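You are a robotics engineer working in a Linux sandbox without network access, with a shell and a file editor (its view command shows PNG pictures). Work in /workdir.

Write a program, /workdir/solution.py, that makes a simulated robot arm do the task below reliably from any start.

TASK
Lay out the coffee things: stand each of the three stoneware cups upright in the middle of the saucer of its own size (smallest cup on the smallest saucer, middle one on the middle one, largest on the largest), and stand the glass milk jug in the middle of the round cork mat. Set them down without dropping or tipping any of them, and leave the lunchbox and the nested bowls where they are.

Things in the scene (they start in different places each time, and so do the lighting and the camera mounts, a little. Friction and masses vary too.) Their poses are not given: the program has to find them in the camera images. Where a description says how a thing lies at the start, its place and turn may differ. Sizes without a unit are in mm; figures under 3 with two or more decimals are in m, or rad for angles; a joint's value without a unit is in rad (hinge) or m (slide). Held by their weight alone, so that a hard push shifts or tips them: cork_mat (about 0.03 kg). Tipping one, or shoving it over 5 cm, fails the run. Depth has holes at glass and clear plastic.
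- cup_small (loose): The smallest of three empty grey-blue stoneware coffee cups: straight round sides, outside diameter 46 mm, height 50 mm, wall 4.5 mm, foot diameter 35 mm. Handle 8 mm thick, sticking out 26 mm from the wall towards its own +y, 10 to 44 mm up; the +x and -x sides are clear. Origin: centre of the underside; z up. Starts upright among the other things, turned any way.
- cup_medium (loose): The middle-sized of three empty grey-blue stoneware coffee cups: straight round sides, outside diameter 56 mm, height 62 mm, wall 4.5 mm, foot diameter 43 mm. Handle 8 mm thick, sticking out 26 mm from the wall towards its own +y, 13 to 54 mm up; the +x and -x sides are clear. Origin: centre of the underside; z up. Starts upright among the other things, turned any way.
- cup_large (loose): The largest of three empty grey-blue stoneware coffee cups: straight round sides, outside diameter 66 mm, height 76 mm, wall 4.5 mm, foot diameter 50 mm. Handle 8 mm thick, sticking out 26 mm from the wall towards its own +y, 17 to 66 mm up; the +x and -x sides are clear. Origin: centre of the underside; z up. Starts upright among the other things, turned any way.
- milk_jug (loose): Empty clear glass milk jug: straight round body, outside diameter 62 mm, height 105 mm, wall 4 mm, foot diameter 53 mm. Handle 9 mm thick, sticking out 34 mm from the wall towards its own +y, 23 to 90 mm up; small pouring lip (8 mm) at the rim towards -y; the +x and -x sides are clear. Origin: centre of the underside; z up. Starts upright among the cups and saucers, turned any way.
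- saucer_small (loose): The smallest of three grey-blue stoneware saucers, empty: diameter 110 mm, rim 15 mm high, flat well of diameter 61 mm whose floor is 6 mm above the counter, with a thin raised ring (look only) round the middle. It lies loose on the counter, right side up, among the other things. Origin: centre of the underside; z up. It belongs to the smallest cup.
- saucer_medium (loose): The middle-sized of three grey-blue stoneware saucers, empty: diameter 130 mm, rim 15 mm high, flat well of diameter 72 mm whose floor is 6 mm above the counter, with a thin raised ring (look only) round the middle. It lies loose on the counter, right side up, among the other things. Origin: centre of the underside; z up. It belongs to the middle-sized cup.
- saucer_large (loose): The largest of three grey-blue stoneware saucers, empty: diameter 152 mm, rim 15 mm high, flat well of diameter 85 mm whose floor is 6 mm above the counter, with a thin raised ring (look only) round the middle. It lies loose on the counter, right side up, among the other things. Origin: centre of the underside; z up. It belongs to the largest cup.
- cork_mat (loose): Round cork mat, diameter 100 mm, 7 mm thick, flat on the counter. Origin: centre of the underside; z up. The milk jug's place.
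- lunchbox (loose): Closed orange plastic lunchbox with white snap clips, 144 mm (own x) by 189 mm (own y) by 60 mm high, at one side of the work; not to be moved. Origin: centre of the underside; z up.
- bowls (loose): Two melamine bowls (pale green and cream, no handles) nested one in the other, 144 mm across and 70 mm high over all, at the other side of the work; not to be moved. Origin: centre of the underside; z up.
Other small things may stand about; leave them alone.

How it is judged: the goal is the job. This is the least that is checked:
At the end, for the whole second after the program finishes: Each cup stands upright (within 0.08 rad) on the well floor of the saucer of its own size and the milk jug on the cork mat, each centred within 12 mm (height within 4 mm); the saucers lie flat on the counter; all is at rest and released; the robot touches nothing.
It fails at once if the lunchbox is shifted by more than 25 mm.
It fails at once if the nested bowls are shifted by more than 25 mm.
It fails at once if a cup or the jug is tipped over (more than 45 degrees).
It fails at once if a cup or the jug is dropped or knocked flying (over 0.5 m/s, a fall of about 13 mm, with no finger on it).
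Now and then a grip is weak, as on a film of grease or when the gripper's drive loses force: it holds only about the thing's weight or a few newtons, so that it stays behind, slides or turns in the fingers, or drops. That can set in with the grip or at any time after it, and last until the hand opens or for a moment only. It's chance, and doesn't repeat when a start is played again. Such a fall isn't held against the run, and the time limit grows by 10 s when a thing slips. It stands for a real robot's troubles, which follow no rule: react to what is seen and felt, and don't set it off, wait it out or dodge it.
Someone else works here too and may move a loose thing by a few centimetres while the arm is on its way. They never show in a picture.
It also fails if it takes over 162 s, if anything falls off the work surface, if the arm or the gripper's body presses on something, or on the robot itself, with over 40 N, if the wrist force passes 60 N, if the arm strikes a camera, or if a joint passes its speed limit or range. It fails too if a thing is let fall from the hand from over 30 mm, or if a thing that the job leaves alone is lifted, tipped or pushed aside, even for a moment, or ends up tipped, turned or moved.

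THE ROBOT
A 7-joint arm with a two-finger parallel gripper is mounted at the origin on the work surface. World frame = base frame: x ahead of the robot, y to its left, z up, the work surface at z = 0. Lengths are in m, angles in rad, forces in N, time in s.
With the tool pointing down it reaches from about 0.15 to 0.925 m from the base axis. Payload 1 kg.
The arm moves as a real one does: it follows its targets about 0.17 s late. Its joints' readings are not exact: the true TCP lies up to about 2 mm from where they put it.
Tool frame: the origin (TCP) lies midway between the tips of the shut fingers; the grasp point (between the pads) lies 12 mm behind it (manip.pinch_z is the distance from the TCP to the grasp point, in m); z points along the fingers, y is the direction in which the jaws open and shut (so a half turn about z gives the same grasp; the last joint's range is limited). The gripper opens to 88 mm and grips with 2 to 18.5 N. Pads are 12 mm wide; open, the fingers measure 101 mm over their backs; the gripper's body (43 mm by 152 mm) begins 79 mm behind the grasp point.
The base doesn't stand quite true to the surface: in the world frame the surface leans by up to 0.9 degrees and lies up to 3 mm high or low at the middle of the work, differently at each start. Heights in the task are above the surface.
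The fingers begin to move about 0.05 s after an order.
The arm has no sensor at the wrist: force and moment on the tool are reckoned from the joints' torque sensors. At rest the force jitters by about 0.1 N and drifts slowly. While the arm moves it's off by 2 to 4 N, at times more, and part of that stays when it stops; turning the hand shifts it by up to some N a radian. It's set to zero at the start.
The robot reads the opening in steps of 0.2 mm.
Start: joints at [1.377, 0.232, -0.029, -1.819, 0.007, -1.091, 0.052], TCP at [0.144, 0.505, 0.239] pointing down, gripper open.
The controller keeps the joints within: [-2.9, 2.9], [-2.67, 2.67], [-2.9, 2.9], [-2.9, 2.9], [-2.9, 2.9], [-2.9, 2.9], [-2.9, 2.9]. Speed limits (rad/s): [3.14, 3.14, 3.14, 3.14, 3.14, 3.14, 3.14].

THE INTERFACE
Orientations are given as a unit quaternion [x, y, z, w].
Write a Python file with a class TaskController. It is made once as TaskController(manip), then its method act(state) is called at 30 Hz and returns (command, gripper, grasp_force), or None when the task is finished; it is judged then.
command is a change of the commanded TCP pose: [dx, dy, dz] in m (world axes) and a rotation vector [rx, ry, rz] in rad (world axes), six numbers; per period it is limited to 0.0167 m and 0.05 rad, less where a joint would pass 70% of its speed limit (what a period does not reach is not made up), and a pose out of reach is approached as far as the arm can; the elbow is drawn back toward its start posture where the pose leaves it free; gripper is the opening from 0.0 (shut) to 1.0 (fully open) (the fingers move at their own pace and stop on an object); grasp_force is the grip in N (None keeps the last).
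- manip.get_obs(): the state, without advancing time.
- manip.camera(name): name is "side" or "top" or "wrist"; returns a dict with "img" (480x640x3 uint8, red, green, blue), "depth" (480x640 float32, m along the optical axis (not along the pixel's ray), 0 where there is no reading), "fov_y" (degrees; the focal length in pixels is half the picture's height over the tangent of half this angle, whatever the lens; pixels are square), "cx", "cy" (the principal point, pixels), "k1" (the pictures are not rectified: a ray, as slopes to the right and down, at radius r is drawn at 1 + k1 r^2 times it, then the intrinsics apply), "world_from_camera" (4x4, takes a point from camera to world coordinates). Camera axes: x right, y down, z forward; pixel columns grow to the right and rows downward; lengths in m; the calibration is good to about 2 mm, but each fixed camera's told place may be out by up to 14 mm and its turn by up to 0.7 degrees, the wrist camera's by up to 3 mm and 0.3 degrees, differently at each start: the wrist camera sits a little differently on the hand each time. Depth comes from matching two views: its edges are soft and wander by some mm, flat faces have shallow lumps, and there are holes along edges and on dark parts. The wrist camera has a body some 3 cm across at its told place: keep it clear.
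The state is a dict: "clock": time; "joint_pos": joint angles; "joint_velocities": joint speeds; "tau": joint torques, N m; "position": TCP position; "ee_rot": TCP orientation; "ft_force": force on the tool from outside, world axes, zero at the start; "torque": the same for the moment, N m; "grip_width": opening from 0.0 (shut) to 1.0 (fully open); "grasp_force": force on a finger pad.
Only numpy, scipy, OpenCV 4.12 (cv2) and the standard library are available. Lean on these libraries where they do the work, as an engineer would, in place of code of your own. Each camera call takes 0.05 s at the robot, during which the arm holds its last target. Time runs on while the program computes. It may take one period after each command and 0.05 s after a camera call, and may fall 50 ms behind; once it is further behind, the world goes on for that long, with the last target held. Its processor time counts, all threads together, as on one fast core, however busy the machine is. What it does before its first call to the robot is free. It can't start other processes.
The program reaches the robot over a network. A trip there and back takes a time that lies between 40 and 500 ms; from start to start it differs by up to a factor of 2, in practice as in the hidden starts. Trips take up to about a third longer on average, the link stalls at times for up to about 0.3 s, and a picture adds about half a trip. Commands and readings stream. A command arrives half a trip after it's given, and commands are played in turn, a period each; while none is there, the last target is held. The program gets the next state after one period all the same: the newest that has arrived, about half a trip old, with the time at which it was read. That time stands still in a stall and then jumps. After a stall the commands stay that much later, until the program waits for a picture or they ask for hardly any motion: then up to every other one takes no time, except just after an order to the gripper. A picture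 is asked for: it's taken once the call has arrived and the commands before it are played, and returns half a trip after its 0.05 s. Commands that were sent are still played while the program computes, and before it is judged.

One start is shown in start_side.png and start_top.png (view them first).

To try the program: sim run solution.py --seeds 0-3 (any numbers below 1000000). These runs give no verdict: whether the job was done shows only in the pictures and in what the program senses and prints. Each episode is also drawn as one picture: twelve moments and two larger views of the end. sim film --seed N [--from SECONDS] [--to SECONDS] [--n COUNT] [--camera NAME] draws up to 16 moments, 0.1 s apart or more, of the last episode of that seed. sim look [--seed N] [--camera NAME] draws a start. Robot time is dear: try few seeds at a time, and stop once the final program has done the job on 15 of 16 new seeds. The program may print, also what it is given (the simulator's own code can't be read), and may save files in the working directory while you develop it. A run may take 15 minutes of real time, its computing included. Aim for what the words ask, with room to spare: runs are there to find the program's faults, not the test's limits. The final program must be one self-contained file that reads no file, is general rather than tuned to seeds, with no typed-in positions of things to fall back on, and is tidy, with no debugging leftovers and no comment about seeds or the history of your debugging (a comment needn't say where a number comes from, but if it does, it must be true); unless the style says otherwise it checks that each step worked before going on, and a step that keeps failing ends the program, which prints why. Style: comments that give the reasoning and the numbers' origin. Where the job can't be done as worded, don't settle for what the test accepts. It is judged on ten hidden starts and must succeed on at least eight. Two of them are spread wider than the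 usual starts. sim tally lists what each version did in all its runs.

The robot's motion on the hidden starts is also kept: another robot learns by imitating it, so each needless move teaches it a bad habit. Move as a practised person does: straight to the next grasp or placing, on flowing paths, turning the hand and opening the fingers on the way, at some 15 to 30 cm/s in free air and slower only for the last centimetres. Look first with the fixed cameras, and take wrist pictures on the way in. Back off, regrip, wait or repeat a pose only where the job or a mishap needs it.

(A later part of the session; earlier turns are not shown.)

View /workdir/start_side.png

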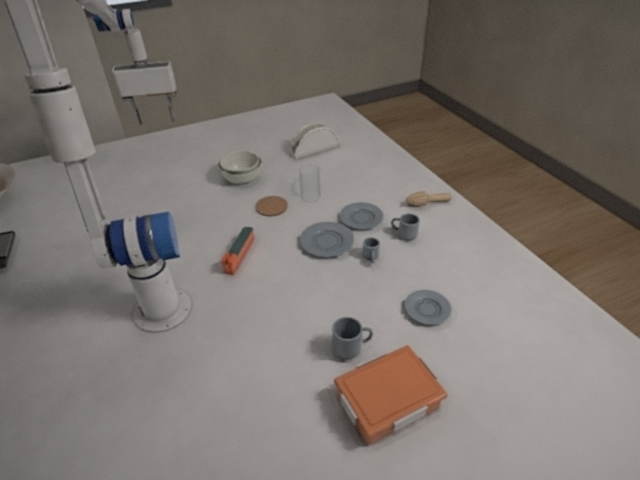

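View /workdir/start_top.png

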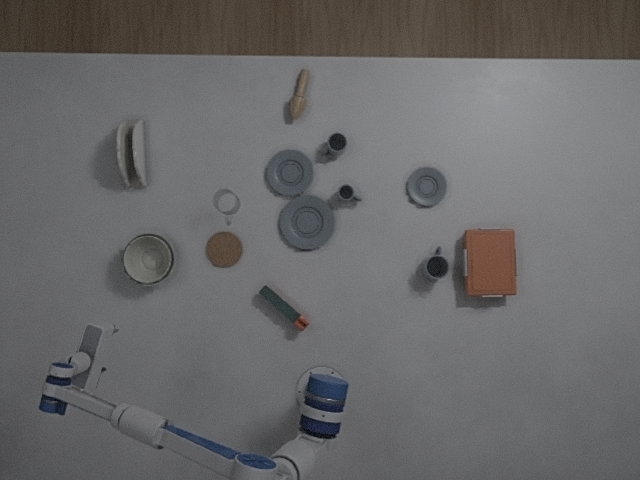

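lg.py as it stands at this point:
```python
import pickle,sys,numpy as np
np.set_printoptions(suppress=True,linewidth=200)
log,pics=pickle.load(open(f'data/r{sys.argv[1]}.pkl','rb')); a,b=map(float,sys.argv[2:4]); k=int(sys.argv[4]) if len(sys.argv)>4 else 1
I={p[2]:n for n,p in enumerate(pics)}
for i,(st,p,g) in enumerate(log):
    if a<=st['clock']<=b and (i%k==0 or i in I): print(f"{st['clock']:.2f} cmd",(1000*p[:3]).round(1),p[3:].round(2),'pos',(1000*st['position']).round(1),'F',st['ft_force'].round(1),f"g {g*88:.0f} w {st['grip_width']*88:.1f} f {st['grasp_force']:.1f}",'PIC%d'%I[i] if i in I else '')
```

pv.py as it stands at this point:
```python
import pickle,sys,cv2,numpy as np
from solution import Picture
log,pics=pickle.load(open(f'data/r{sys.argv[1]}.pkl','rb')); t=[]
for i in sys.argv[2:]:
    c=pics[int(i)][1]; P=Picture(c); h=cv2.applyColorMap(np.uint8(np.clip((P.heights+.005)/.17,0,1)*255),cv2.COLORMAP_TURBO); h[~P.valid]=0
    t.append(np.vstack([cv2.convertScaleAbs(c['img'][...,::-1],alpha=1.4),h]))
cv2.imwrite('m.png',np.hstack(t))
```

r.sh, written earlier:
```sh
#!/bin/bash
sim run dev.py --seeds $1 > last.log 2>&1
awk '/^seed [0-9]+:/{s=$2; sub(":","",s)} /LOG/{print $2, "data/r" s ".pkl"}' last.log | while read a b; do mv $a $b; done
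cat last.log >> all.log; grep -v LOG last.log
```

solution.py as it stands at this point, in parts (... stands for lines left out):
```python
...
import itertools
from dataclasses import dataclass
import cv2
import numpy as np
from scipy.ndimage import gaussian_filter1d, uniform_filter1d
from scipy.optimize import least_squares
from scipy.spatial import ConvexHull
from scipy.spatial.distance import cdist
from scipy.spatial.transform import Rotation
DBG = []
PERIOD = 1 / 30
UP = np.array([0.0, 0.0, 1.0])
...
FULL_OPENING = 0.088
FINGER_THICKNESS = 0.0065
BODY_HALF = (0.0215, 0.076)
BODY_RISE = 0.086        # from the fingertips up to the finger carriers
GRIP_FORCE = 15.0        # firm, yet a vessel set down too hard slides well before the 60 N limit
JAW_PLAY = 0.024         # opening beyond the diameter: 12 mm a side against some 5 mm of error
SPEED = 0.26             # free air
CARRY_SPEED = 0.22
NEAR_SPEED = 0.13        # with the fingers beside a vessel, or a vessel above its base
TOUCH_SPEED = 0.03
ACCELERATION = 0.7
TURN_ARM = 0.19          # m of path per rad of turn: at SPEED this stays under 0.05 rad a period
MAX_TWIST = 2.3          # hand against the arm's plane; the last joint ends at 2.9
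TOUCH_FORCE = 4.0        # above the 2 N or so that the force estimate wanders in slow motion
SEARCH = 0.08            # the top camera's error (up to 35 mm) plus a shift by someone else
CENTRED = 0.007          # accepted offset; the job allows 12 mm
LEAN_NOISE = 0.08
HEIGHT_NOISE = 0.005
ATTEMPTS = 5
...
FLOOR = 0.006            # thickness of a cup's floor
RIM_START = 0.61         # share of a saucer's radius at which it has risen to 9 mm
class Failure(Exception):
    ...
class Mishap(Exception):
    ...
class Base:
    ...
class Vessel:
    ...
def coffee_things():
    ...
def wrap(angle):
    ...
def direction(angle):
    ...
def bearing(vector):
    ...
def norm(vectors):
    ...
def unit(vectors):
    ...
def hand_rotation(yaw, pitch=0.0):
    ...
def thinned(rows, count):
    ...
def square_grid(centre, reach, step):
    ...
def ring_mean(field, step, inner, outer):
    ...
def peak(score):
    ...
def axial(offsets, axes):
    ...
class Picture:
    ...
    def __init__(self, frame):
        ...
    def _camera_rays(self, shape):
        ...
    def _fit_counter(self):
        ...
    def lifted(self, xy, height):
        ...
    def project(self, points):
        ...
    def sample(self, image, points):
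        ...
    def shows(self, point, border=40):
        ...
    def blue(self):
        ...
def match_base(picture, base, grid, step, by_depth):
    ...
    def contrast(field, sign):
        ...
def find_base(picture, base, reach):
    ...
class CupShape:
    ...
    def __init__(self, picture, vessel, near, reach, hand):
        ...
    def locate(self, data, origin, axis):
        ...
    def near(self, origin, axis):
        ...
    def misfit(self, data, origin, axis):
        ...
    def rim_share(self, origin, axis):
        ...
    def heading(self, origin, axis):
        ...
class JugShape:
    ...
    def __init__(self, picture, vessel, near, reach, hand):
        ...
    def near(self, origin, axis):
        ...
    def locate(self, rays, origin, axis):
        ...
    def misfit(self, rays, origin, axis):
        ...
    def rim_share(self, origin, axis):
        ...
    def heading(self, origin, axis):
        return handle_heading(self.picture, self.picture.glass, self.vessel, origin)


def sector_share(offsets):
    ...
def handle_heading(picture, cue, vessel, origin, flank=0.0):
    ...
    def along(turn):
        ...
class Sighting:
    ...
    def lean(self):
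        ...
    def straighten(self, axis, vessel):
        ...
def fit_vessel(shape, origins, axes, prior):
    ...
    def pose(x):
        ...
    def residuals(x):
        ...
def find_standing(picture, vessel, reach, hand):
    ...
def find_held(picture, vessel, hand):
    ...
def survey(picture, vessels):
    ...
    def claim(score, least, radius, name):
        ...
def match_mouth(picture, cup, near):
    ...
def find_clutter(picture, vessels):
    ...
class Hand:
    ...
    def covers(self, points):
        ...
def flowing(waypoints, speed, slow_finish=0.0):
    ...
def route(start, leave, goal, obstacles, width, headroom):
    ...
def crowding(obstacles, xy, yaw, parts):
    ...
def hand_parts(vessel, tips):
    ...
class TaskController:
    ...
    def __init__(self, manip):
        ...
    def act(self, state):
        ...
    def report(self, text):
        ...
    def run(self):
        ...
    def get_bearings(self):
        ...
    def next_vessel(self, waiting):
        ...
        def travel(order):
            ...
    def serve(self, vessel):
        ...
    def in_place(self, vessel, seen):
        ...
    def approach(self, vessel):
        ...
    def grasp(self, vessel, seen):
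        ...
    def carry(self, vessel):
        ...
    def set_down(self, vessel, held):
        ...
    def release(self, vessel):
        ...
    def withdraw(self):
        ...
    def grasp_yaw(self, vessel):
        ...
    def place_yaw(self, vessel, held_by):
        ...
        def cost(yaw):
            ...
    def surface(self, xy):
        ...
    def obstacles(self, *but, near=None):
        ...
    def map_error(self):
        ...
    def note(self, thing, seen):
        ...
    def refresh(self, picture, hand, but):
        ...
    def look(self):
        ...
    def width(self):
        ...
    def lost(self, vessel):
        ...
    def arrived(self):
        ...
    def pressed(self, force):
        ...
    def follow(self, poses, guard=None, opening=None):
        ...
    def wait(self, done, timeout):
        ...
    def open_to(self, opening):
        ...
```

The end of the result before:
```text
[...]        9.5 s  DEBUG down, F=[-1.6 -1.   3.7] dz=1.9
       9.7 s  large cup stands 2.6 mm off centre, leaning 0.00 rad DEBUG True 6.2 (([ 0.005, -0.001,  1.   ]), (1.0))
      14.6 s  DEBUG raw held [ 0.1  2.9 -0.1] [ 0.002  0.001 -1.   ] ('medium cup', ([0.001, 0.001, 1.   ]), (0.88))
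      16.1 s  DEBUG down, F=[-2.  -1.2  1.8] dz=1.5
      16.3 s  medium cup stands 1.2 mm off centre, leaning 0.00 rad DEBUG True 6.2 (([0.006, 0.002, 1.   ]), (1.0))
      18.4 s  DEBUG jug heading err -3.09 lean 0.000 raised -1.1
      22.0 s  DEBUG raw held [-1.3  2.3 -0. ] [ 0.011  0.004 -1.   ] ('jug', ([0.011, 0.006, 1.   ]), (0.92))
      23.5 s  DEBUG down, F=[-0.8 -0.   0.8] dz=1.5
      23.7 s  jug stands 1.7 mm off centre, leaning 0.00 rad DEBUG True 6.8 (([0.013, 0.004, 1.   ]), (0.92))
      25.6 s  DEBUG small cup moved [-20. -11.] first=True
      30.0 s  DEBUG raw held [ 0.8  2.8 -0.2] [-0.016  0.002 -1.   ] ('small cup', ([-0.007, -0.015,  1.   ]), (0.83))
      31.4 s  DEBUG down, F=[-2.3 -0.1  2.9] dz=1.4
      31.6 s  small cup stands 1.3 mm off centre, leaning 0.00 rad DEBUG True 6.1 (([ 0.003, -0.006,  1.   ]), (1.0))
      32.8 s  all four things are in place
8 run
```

```bash
cd /workdir; grep upsets all.log | sed 's/.*upsets//'; cat > t4.py <<'E'
import pickle,sys,cv2,numpy as np
from solution import *
t=[]
for s in (3,6,8,9):
    log,pics=pickle.load(open(f'data/r{s}.pkl','rb')); V=coffee_things(); P=Picture(pics[0][1]); survey(P,V); v=V[3]
    u=P.project(P.lifted(v.xy,.05)).astype(int); a=cv2.resize(P.glass[u[1]-30:u[1]+30,u[0]-40:u[0]+40]*255,(640,480),interpolation=0)
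    e=(P.project(P.lifted(v.xy+.06*direction(v.heading),.06))-u+[40,30])*8; cv2.circle(a,e.astype(int),8,128,-1)
    c=[p[1] for p in pics[2:] if Picture(p[1]).glass[150:350,250:450].mean()>.15][0]
    t.append(np.vstack([a,np.uint8(c['depth']==0)*255]))
cv2.imwrite('m.png',cv2.resize(np.hstack(t),None,fx=.6,fy=.6))
E
python3 t4.py
```

View /workdir/m.png

```text
: ['cup_small was moved 19 mm at 14.7 s']
: ['cup_small was moved 25 mm at 5.2 s']
: ['cup_small was moved 16 mm at 12.5 s']
: ['cup_small was moved 22 mm at 21.6 s']
```

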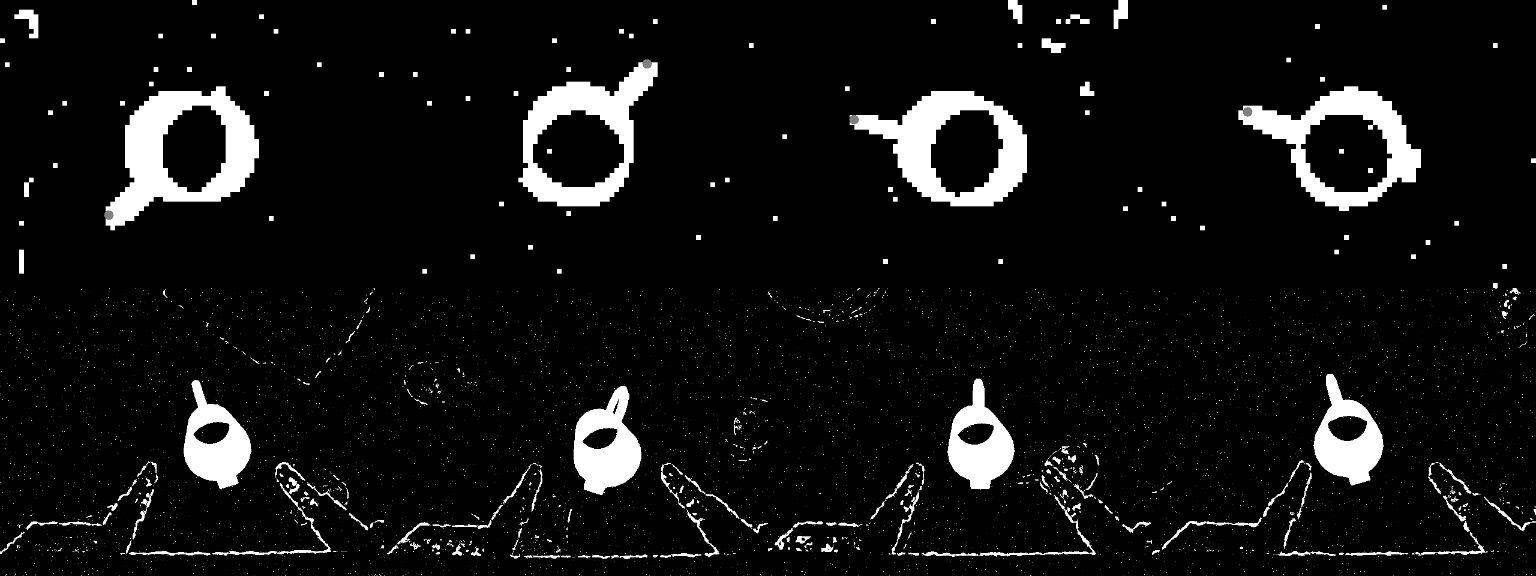

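```bash
cd /workdir; python3 - <<'E'
s=open('solution.py').read()
def rep(a,b):
    global s
    assert s.count(a)==1,a
    s=s.replace(a,b)
rep('''        return handle_heading(self.picture, self.picture.glass, self.vessel, origin)
''','''        """Glass counts for a heading, its absence against, the body's own silhouette neither way."""
        v = self.vessel
        circle = np.c_[v.radius * direction(np.linspace(0, 2 * np.pi, 32)), np.zeros(32)]
        body = self.picture.project(origin + np.vstack([circle, circle + v.height * axis]))
        cue = 2 * np.float32(self.picture.glass) - 1
        cv2.fillConvexPoly(cue, cv2.convexHull(np.int32(body)), 0)
        return handle_heading(self.picture, cue, v, origin)
''')
open('solution.py','w').write(s)
E
cat > t5.py <<'E'
import pickle,numpy as np
from solution import *
for s,t in ((2,14.7),(3,5.2),(8,12.5),(9,21.6)):
    log,pics=pickle.load(open(f'data/r{s}.pkl','rb')); V=coffee_things(); survey(Picture(pics[0][1]),V)
    T=np.array([l[0]['clock'] for l in log]); X=np.array([l[0]['position'] for l in log]); d=X-np.r_[V[0].xy,0.025]; i=np.searchsorted(T,t)
    print(s,d[i].round(3),norm(d[i]).round(3),'min before',norm(d[:i-3]).min().round(3),norm(d[:i-3,:2]).min().round(3), norm(d[i-10:i+10:5]).round(3))
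E
python3 t5.py; ./r.sh 10-21 | grep -vE "heading err -?0.[01].* lean 0.000|DEBUG held \[|drawn|printed|raw held \[.*\] \[ ?-?0.0[0-3]|down, F|stands [0-2]" | sed 's/np.float64//;s/array//;s/(forces.*limit)//' | cut -c1-250
```

```text
2 [0.039 0.193 0.011] 0.197 min before 0.198 0.196 [0.201 0.198 0.197 0.197]
3 [-0.223  0.174  0.113] 0.304 min before 0.327 0.307 [0.362 0.333 0.304 0.278]
8 [-0.076  0.133  0.111] 0.189 min before 0.209 0.182 [0.24  0.213 0.189 0.169]
9 [-0.132  0.078  0.113] 0.19 min before 0.201 0.165 [0.221 0.204 0.19  0.181]
seed 10: ran (33.59 s, 0.2 s of it while the program computed)
  peaks : {'wrist_N': 9.93, 'joint_speed': 0.39}
      30.8 s  DEBUG creep
      32.1 s  all four things are in place
seed 11: ran (34.18 s, 0.42 s of it while the program computed)
  peaks : {'wrist_N': 12.86, 'joint_speed': 0.3}
       3.3 s  DEBUG small cup moved [18. -3.] first=True
      21.2 s  DEBUG raw held [1.3 2.2 0.8] [-0.    -0.001 -1.   ] ('medium cup', ([0.001, 0.   , 1.   ]), (0.83))
      23.0 s  DEBUG creep
      32.7 s  all four things are in place
seed 12: ran (36.6 s, 0.41 s of it while the program computed)
  peaks : {'wrist_N': 8.44, 'joint_speed': 0.3}
      35.2 s  all four things are in place
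seed 13: ran (33.41 s, 0.31 s of it while the program computed)
  peaks : {'wrist_N': 11.69, 'joint_speed': 0.3}; upsets: ['cup_small was moved 32 mm at 6.0 s']
       3.0 s  DEBUG large cup moved [-17. -12.] first=True
      17.4 s  DEBUG small cup moved [-17. -29.] first=True
      31.9 s  all four things are in place
seed 14: ran (35.07 s, 0.53 s of it while the program computed)
  peaks : {'wrist_N': 13.01, 'joint_speed': 0.36}
       3.0 s  DEBUG small cup moved [  4. -13.] first=True
      20.9 s  DEBUG raw held [-0.1  2.1  1.5] [ 0. -0. -1.] ('medium cup', ([-0.001,  0.002,  1.   ]), (0.88))
      26.9 s  jug: it slipped out of the fingers
      33.6 s  all four things are in place
seed 15: ran (33.8 s, 0.4 s of it while the program computed)
  peaks : {'wrist_N': 15.0, 'joint_speed': 0.34}
      32.4 s  all four things are in place
seed 16: ran (31.73 s, 0.55 s of it while the program computed)
  peaks : {'wrist_N': 13.17, 'joint_speed': 0.22}; upsets: ['cup_small was moved 20 mm at 4.2 s']
       3.1 s  DEBUG jug moved [ 6. 14.] first=True
       9.6 s  DEBUG small cup moved [17. -4.] first=True
      30.3 s  all four things are in place
seed 17: ran (34.68 s, 0.46 s of it while the program computed)
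  peaks : {'wrist_N': 11.86, 'joint_speed': 0.23}
       3.5 s  DEBUG medium cup moved [ 19. -14.] first=True
      30.6 s  DEBUG raw held [0.7 0.9 1.8] [ 0.     0.001 -1.   ] ('large cup', ([ 0.   , -0.002,  1.   ]), (0.88))
      33.2 s  all four things are in place
seed 18: ran (33.56 s, 0.51 s of it while the program computed)
  peaks : {'wrist_N': 11.86, 'joint_speed': 0.18}; upsets: ['cup_small was moved 35 mm at 2.9 s']
       3.2 s  DEBUG small cup moved [25.  1.] first=True
       3.2 s  DEBUG large saucer moved [-34. -13.] first=True
       6.5 s  DEBUG small saucer moved [ -8. -14.] first=True
      18.9 s  medium cup: it slipped out of the fingers
      32.1 s  all four things are in place
seed 19: ran (35.5 s, 0.57 s of it while the program computed)
  peaks : {'wrist_N': 13.22, 'joint_speed': 0.33}
       2.7 s  DEBUG jug moved [-14. -23.] first=True
      34.0 s  all four things are in place
seed 20: ran (14.77 s, 0.94 s of it while the program computed)
  peaks : {'wrist_N': 0.38, 'joint_speed': 0.23}
       3.9 s  large cup: not found where it should stand
       6.2 s  large cup: not found where it should stand
       8.4 s  large cup: not found where it should stand
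      10.7 s  large cup: not found where it should stand
      12.9 s  large cup: not found where it should stand
    Stopped: the large cup is not on the large saucer after 5 attempts.
seed 21: ran (39.43 s, 0.53 s of it while the program computed)
  peaks : {'wrist_N': 9.0, 'joint_speed': 0.38}
       3.2 s  DEBUG large cup moved [-15. -15.] first=True
       5.6 s  large cup: it slipped out of the fingers
      17.8 s  DEBUG raw held [0.  1.6 1.4] [-0. -0. -1.] ('small cup', ([-0.002,  0.001,  1.   ]), (0.79))
      37.9 s  all four things are in place
12 run
```

```bash
cd /workdir; awk '/^seed (14|18|21):/{p=1} /^seed (15|19|20):/{p=0} p' last.log | grep -A9 slipped | cut -c1-130; python3 lg.py 14 25.2 27.6 2; echo; python3 lg.py 18 17.3 19.4 2; echo;  python3 lg.py 21 4.3 6.2 2; python3 pv.py 20 0 2 3
```

View /workdir/m.png

```text
      26.9 s  jug: it slipped out of the fingers
      30.9 s  DEBUG raw held [-0.5  2.1  3.9] [ 0.005 -0.001 -1.   ] ('jug', array([0.001, 0.005, 1.   ]), np.float64(0.92))
      30.9 s  DEBUG held [-0.2  2.1 60. ] swing 0.000 corr [ -3.9  -1.1 -54.4]
      32.3 s  DEBUG down, F=[-2.1  1.2  6.7] dz=1.8
      32.5 s  jug stands 0.6 mm off centre, leaning 0.00 rad DEBUG True 4.3 (array([-0.   ,  0.006,  1.   ]), np.float64(0.92))
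      33.6 s  all four things are in place
    LOG /workdir/data/r_68154.pkl
seed 18: ran (33.56 s, 0.51 s of it while the program computed)
  peaks (forces smoothed over 0.04 s; joint_speed as a share of its limit): {'wrist_N': 11.86, 'joint_speed': 0.18}; upsets: ['cup
  printed:
--
      18.9 s  medium cup: it slipped out of the fingers
      22.3 s  DEBUG raw held [1.7 2.  1.4] [-0.012  0.001 -1.   ] ('medium cup', array([-0.012,  0.007,  1.   ]), np.float64(0.83)
      22.3 s  DEBUG held [ 1.1  2.  26. ] swing 0.001 corr [ -3.1   3.3 -52.4]
      23.6 s  DEBUG down, F=[0.9 1.  4.8] dz=2.4
      23.8 s  medium cup stands 0.7 mm off centre, leaning 0.00 rad DEBUG True 5.8 (array([-0.011,  0.003,  1.   ]), np.float64(1.
      25.4 s  DEBUG large cup heading err 0.05 lean 0.000 raised -0.2
      29.6 s  DEBUG raw held [1.5 1.7 1.3] [-0.016  0.    -1.   ] ('large cup', array([-0.016,  0.005,  1.   ]), np.float64(0.88))
      29.6 s  DEBUG held [ 0.6  1.7 35. ] swing 0.001 corr [ -2.5   0.8 -59.4]
      30.9 s  DEBUG down, F=[0.2 0.1 8.1] dz=2.2
      31.1 s  large cup stands 1.3 mm off centre, leaning 0.00 rad DEBUG True 6.0 (array([-0.011,  0.003,  1.   ]), np.float64(1.0
--
       5.6 s  large cup: it slipped out of the fingers
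      11.2 s  DEBUG raw held [-0.3  1.5  1.6] [ 0.011 -0.    -1.   ] ('large cup', array([0.012, 0.004, 1.   ]), np.float64(0.83))
      11.2 s  DEBUG held [ 0.4  1.5 35. ] swing -0.002 corr [ -0.5  -4.2 -59.7]
      12.7 s  DEBUG down, F=[-0.1  0.5  3. ] dz=2.4
      12.9 s  large cup stands 1.9 mm off centre, leaning 0.00 rad DEBUG True 5.9 (array([0.013, 0.011, 1.   ]), np.float64(1.0))
      14.9 s  DEBUG small cup heading err -0.10 lean 0.000 raised -0.2
      17.8 s  DEBUG raw held [0.  1.6 1.4] [-0. -0. -1.] ('small cup', array([-0.002,  0.001,  1.   ]), np.float64(0.79))
      17.8 s  DEBUG held [-0.   1.6 20. ] swing 0.002 corr [ -1.5   0.5 -47. ]
      19.2 s  DEBUG down, F=[0.2 0.9 8. ] dz=2.2
      19.4 s  small cup stands 1.9 mm off centre, leaning 0.00 rad DEBUG True 5.7 (array([0.005, 0.011, 1.   ]), np.float64(1.0))
25.25 cmd [ 560.7 -283.2  113.5] [ 1.38 -0.  ] pos [ 566.9 -289.1  144.9] F [-0.9  0.9  0.1] g 86 w 86.0 f 0.0 
25.32 cmd [ 560.6 -283.1  105. ] [ 1.38 -0.  ] pos [ 567.  -288.5  143.1] F [-0.3  0.9  0.3] g 86 w 86.0 f 0.0 
25.38 cmd [ 560.6 -283.1   96.4] [1.38 0.  ] pos [ 565.4 -286.8  138.6] F [-1.1  0.1 -0.5] g 86 w 86.0 f 0.0 
25.45 cmd [ 560.6 -283.1   87.9] [1.38 0.  ] pos [ 563.5 -284.9  131.9] F [-0.6  0.1 -0.9] g 86 w 86.0 f 0.0 
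25.51 cmd [ 560.6 -283.1   79.3] [1.38 0.  ] pos [ 562.2 -283.6  125. ] F [-0.8  0.9 -0.2] g 86 w 86.0 f 0.0 
25.58 cmd [ 560.6 -283.1   71.8] [1.38 0.  ] pos [ 561.4 -282.9  115.5] F [-0.5  0.6 -0.1] g 86 w 86.0 f 0.0 
25.64 cmd [ 560.6 -283.1   67.2] [1.38 0.  ] pos [ 561.1 -282.7  108. ] F [-0.7  0.4 -0. ] g 86 w 86.0 f 0.0 
25.72 cmd [ 560.6 -283.1   65.7] [1.38 0.  ] pos [ 560.9 -282.6   98.4] F [-0.4  0.7 -0.3] g 86 w 86.0 f 0.0 
25.78 cmd [ 560.6 -283.1   65.7] [1.38 0.  ] pos [ 560.9 -282.6   89.8] F [-1.4  0.5 -0.3] g 0 w 86.0 f 0.0 
25.85 cmd [ 560.6 -283.1   65.7] [1.38 0.  ] pos [ 560.8 -282.6   81.5] F [-0.5  0.8  0. ] g 0 w 86.0 f 0.0 
25.92 cmd [ 560.6 -283.1   65.7] [1.38 0.  ] pos [ 560.5 -282.5   74.4] F [ 0.2  0.8 -0.3] g 0 w 86.0 f 0.0 
25.98 cmd [ 560.6 -283.1   65.7] [1.38 0.  ] pos [ 560.3 -282.5   69.7] F [ 0.1  0.7 -0.2] g 0 w 84.6 f 0.0 
26.04 cmd [ 560.6 -283.1   65.7] [1.38 0.  ] pos [ 560.4 -282.6   67.5] F [0.1 0.4 0.1] g 0 w 77.2 f 0.0 
26.12 cmd [ 560.6 -283.1   65.7] [1.38 0.  ] pos [ 560.4 -282.6   66.6] F [-2.1  1.1  1.6] g 0 w 64.3 f 0.8 
26.18 cmd [ 560.6 -283.1   67.3] [1.38 0.  ] pos [ 560.8 -282.8   66.6] F [0.7 0.2 1.7] g 0 w 62.6 f 15.0 
26.25 cmd [ 560.6 -283.1   71.8] [1.38 0.  ] pos [ 560.8 -282.8   66.6] F [0.8 0.2 1.2] g 0 w 62.6 f 15.0 
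26.32 cmd [ 560.6 -283.1   79.5] [1.38 0.  ] pos [ 560.7 -282.7   66.6] F [0.9 0.  2.1] g 0 w 62.6 f 15.0 
26.38 cmd [ 560.6 -283.1   90.3] [1.38 0.  ] pos [ 560.7 -282.7   66.6] F [0.7 0.1 2.1] g 0 w 62.6 f 15.0 
26.45 cmd [ 560.6 -283.1  104. ] [1.38 0.  ] pos [ 560.7 -282.7   66.6] F [ 0.8 -0.2 -0. ] g 0 w 62.6 f 15.0 
26.51 cmd [ 560.5 -282.9  118.3] [1.38 0.  ] pos [ 559.8 -282.1   66.7] F [ 0.6 -0.5 -2.5] g 0 w 62.6 f 15.0 
26.58 cmd [ 559.6 -280.9  129.6] [1.38 0.  ] pos [ 558.4 -281.3   69.5] F [ 0.6  0.4 -2.2] g 0 w 62.6 f 15.0 
26.64 cmd [ 557.6 -276.5  136.8] [1.37 0.  ] pos [ 558.8 -281.7   75.8] F [ 1.3  0.2 -2.2] g 0 w 60.8 f 14.5 
26.72 cmd [ 553.9 -268.4  141. ] [1.36 0.  ] pos [ 559.7 -282.    88.1] F [ 0.5  0.3 -3.3] g 0 w 60.3 f 15.0 
26.78 cmd [ 548.5 -256.7  142.9] [1.35 0.  ] pos [ 560.2 -282.2  101.1] F [-0.7  0.1 -2.3] g 0 w 59.9 f 15.0 
26.85 cmd [ 545.8 -250.7  143.5] [1.35 0.  ] pos [ 560.8 -282.1  114.6] F [-1.6  0.6 -1. ] g 86 w 44.1 f 0.0 
26.91 cmd [ 546.9 -253.1  144. ] [1.35 0.  ] pos [ 560.6 -280.8  124.8] F [-1.   0.1 -0.2] g 86 w 22.4 f 0.0 
26.98 cmd [ 549.4 -258.2  145. ] [1.36 0.  ] pos [ 559.3 -277.1  133.8] F [-0.4 -0.6 -0.4] g 86 w 5.7 f 0.0 
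27.04 cmd [ 553.1 -266.   145.9] [1.36 0.  ] pos [ 556.3 -270.   139.5] F [ 0.1 -0.8 -0.7] g 86 w 1.4 f 0.0 
27.12 cmd [ 556.8 -273.9  146.1] [1.37 0.  ] pos [ 550.9 -259.1  142.4] F [ 0.3 -0.2 -0.9] g 86 w 6.1 f 0.0 
27.18 cmd [ 559.3 -279.1  145.9] [1.38 0.  ] pos [ 548.4 -253.7  143.7] F [ 0.2  0.4 -0.2] g 86 w 16.9 f 0.0 
27.25 cmd [ 560.5 -281.6  145.7] [1.38 0.  ] pos [ 548.  -253.5  144.4] F [ 0.5  0.2 -0.7] g 86 w 28.8 f 0.0 
27.32 cmd [ 560.8 -282.1  145.6] [ 1.38 -0.  ] pos [ 549.7 -256.7  145.6] F [ 1.3  1.2 -1.2] g 86 w 41.2 f 0.0 PIC12

17.32 cmd [ 447.6 -222.2   88.2] [-0.69  0.  ] pos [ 446.4 -221.8  103.2] F [2.7 0.9 1.2] g 80 w 79.9 f 0.0 
17.39 cmd [ 448.1 -222.1   79.5] [-0.69  0.  ] pos [ 446.6 -221.8  103.1] F [2.7 0.8 1.1] g 80 w 79.9 f 0.0 
17.45 cmd [ 448.3 -222.    70.9] [-0.69  0.  ] pos [ 447.1 -221.9  102.7] F [2.8 0.6 1.2] g 80 w 79.9 f 0.0 
17.52 cmd [ 448.3 -222.    62.3] [-0.69  0.  ] pos [ 448.5 -222.2  100.8] F [2.7 0.7 1.8] g 80 w 79.9 f 0.0 
17.59 cmd [ 448.3 -222.    53.6] [-0.69 -0.  ] pos [ 449.3 -222.3   96.4] F [2.5 0.6 1.9] g 80 w 79.9 f 0.0 
17.66 cmd [ 448.3 -222.    45. ] [-0.69 -0.  ] pos [ 449.2 -222.1   89.3] F [ 3.1 -1.   1.4] g 80 w 79.9 f 0.0 
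17.73 cmd [ 448.3 -222.    37.3] [-0.69 -0.  ] pos [ 449.  -221.8   80.9] F [ 2.7 -0.4  0.7] g 80 w 79.9 f 0.0 
17.79 cmd [ 448.3 -222.    32.7] [-0.69 -0.  ] pos [ 448.8 -221.6   72.2] F [ 2.6 -0.3  1.3] g 80 w 79.9 f 0.0 
17.85 cmd [ 448.3 -222.    31.1] [-0.69 -0.  ] pos [ 448.6 -221.6   64.5] F [ 3.2 -0.3  1. ] g 80 w 79.9 f 0.0 
17.93 cmd [ 448.3 -222.    31.1] [-0.69 -0.  ] pos [ 448.5 -221.6   54.8] F [ 2.6 -0.2  0.4] g 0 w 79.9 f 0.0 
17.98 cmd [ 448.3 -222.    31.1] [-0.69 -0.  ] pos [ 448.4 -221.6   47.5] F [ 2.7 -0.   0.2] g 0 w 79.9 f 0.0 
18.06 cmd [ 448.3 -222.    31.1] [-0.69 -0.  ] pos [ 448.1 -221.5   39.7] F [ 2.2 -0.6  0.4] g 0 w 79.9 f 0.0 
18.12 cmd [ 448.3 -222.    31.1] [-0.69 -0.  ] pos [ 448.  -221.3   35.2] F [ 2.5 -1.2  0.6] g 0 w 77.8 f 0.0 
18.18 cmd [ 448.3 -222.    31.1] [-0.69 -0.  ] pos [ 448.1 -221.4   33.2] F [ 2.1 -0.8  0.3] g 0 w 69.9 f 0.0 
18.25 cmd [ 448.3 -222.    31.1] [-0.69 -0.  ] pos [ 448.4 -221.5   32.4] F [2.9 0.9 0.9] g 0 w 58.2 f 0.4 
18.32 cmd [ 448.3 -222.    32.6] [-0.69 -0.  ] pos [ 448.6 -221.7   32.3] F [1.4 0.1 7. ] g 0 w 55.8 f 14.8 
18.38 cmd [ 448.3 -222.    37.2] [-0.69 -0.  ] pos [ 448.9 -222.    32.3] F [ 1.3 -0.2  7.1] g 0 w 55.8 f 14.8 
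18.45 cmd [ 448.3 -222.    44.8] [-0.69 -0.  ] pos [ 449.1 -222.1   32.3] F [ 1.2 -0.1  7.5] g 0 w 55.8 f 14.8 
18.52 cmd [ 448.3 -222.    55.4] [-0.69 -0.  ] pos [ 449.  -221.9   31.7] F [ 2.8 -1.1  1. ] g 0 w 54.4 f 5.2 
18.59 cmd [ 448.4 -222.    69. ] [-0.69 -0.  ] pos [ 448.5 -221.5   31.7] F [ 2.5 -1.  -0.1] g 0 w 54.4 f 4.8 
18.66 cmd [ 449.5 -221.8   81.9] [-0.69 -0.  ] pos [ 447.8 -221.1   33.5] F [ 2.3 -0.9 -0.4] g 0 w 54.4 f 4.8 
18.73 cmd [ 453.3 -221.    90.9] [-0.69 -0.  ] pos [ 446.7 -220.6   37.8] F [ 2.7 -0.8 -1.3] g 0 w 54.4 f 4.8 
18.79 cmd [ 460.3 -219.6   96.5] [-0.69 -0.  ] pos [ 446.3 -220.6   45.2] F [ 2.3 -0.3 -1.6] g 0 w 54.4 f 4.8 
18.86 cmd [ 471.6 -217.4   99.7] [-0.69 -0.  ] pos [ 446.8 -220.8   55.8] F [ 2.2 -0.1 -1.3] g 0 w 54.4 f 4.8 
18.93 cmd [ 477.9 -216.1  100.8] [-0.69 -0.  ] pos [ 448.1 -220.6   67.9] F [ 2.9  0.7 -0.6] g 80 w 43.6 f 0.0 
18.99 cmd [ 475.3 -216.5  101.2] [-0.69 -0.  ] pos [ 450.4 -220.6   79.5] F [2.6 0.7 0.2] g 80 w 18.6 f 0.0 
19.06 cmd [ 469.5 -217.4  102. ] [-0.69 -0.  ] pos [ 454.2 -220.7   88.7] F [2.8 1.  0.2] g 80 w 4.5 f 0.0 
19.12 cmd [ 461.1 -218.6  102.7] [-0.69 -0.  ] pos [ 460.9 -220.2   95.2] F [ 1.9 -0.3  0.2] g 80 w 1.0 f 0.0 
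19.18 cmd [ 453.9 -219.7  102.5] [-0.69 -0.  ] pos [ 469.2 -218.9   99.2] F [3.2 0.2 0.1] g 80 w 6.3 f 0.0 
19.25 cmd [ 449.6 -220.4  102.2] [-0.69 -0.  ] pos [ 474.5 -217.4  101.4] F [ 2.4 -0.2  0.9] g 80 w 16.9 f 0.0 
19.32 cmd [ 448.1 -220.6  102.1] [-0.69  0.  ] pos [ 473.8 -216.5  101.7] F [ 2.8 -0.7  0.7] g 80 w 30.4 f 0.0 
19.36 cmd [ 448.1 -220.7  101.5] [-0.69  0.  ] pos [ 471.9 -216.5  101.8] F [ 3.2 -0.9  0.4] g 80 w 36.7 f 0.0 PIC9

4.30 cmd [536.4 285.9  39.8] [0.41 0.  ] pos [538.3 287.8  89.9] F [ 0.9 -0.8  1. ] g 88 w 87.9 f 0.0 
4.36 cmd [536.4 285.9  37.1] [0.41 0.  ] pos [537.6 287.2  82.8] F [1.5 0.4 1.5] g 88 w 87.9 f 0.0 
4.43 cmd [536.4 285.9  36.5] [0.41 0.  ] pos [537.2 286.8  73. ] F [ 1.2 -0.5  0.9] g 0 w 87.9 f 0.0 
4.49 cmd [536.4 285.9  36.5] [0.41 0.  ] pos [537.  286.7  65.3] F [ 0.6 -0.4  1. ] g 0 w 87.9 f 0.0 
4.56 cmd [536.4 285.9  36.5] [0.41 0.  ] pos [536.8 286.6  56.7] F [0.7 0.  1. ] g 0 w 87.9 f 0.0 
4.62 cmd [536.4 285.9  36.5] [0.41 0.  ] pos [536.6 286.4  48.8] F [ 0.4 -0.4  0.7] g 0 w 87.9 f 0.0 
4.70 cmd [536.4 285.9  36.5] [0.41 0.  ] pos [536.3 286.2  42.3] F [-0.2  0.5  0.2] g 0 w 87.9 f 0.0 
4.76 cmd [536.4 285.9  36.5] [0.41 0.  ] pos [536.3 286.2  39.4] F [ 0.6  0.4 -0.5] g 0 w 82.9 f 0.0 
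4.83 cmd [536.4 285.9  36.5] [0.41 0.  ] pos [536.5 286.3  38. ] F [ 1.   0.4 -0.2] g 0 w 70.7 f 0.0 
4.90 cmd [536.4 285.9  38. ] [0.41 0.  ] pos [536.7 286.5  37.8] F [-0.3  0.4  4.5] g 0 w 66.4 f 15.0 
4.97 cmd [536.4 285.9  42.6] [0.41 0.  ] pos [537.2 286.6  37.8] F [-0.3  0.3  5.5] g 0 w 66.4 f 15.0 
5.03 cmd [536.4 285.9  50.3] [0.41 0.  ] pos [537.4 286.7  37.8] F [-0.4  0.1  5.6] g 0 w 66.4 f 15.0 
5.10 cmd [536.4 285.9  61.1] [0.41 0.  ] pos [537.4 286.7  37.2] F [ 1.5 -0.4 -0.9] g 0 w 64.5 f 8.1 
5.16 cmd [536.4 285.9  74.8] [0.41 0.  ] pos [536.8 286.5  36.6] F [1.5 0.2 0.8] g 0 w 64.1 f 7.4 
5.23 cmd [536.6 285.3  89.3] [0.41 0.  ] pos [536.5 286.3  36.7] F [ 1.5  0.3 -0.3] g 0 w 64.1 f 7.3 
5.30 cmd [537.5 282.2 101. ] [0.41 0.  ] pos [535.8 286.   38.6] F [ 1.3  0.4 -1.1] g 0 w 64.1 f 7.3 
5.36 cmd [539.3 275.8 109.1] [0.41 0.  ] pos [535.  285.6  42.2] F [ 1.1  0.1 -1.6] g 0 w 64.1 f 7.3 
5.42 cmd [542.4 264.8 115.8] [0.41 0.  ] pos [534.4 285.4  49.3] F [ 0.3 -0.2 -1. ] g 0 w 64.1 f 7.3 
5.50 cmd [546.1 251.8 121.3] [0.41 0.  ] pos [534.9 285.6  61.4] F [ 1.   0.2 -1.8] g 0 w 64.1 f 7.3 
5.57 cmd [549.9 238.7 126.5] [0.41 0.  ] pos [535.6 285.9  74.5] F [ 1.1  1.1 -0.5] g 0 w 63.1 f 6.5 
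5.63 cmd [549.5 240.1 126.3] [0.41 0.  ] pos [536.7 284.9  87.8] F [ 0.6  0.3 -0.7] g 88 w 38.2 f 0.0 
5.70 cmd [548.3 244.1 125.6] [0.41 0.  ] pos [538.1 281.8  99.2] F [ 0.2  1.  -0.3] g 88 w 13.9 f 0.0 
5.76 cmd [546.3 250.8 124.3] [0.41 0.  ] pos [539.8 276.2 107.1] F [ 1.2  0.5 -0.9] g 88 w 4.0 f 0.0 
5.83 cmd [543.6 260.  122.1] [0.41 0.  ] pos [542.4 266.6 114.3] F [ 0.4 -0.  -0.4] g 88 w 1.0 f 0.0 
5.90 cmd [540.6 270.2 118.8] [0.41 0.  ] pos [546.3 254.1 121. ] F [ 0.9 -0.2  0.2] g 88 w 2.6 f 0.0 
5.96 cmd [538.3 277.8 115.8] [0.41 0.  ] pos [548.7 246.8 124.5] F [ 0.2 -1.1 -0.2] g 88 w 10.6 f 0.0 
6.03 cmd [536.8 282.9 113.7] [0.41 0.  ] pos [549.9 243.1 126.2] F [ 0.8 -0.7  0.6] g 88 w 22.2 f 0.0 
6.10 cmd [536.1 285.2 112.7] [0.41 0.  ] pos [549.3 244.5 126.2] F [ 0.9 -1.1  0.4] g 88 w 36.0 f 0.0 
6.17 cmd [535.9 285.6 111.9] [0.41 0.  ] pos [547.1 250.1 125.5] F [ 0.3 -1.4  0.8] g 88 w 48.3 f 0.0 PIC3
```

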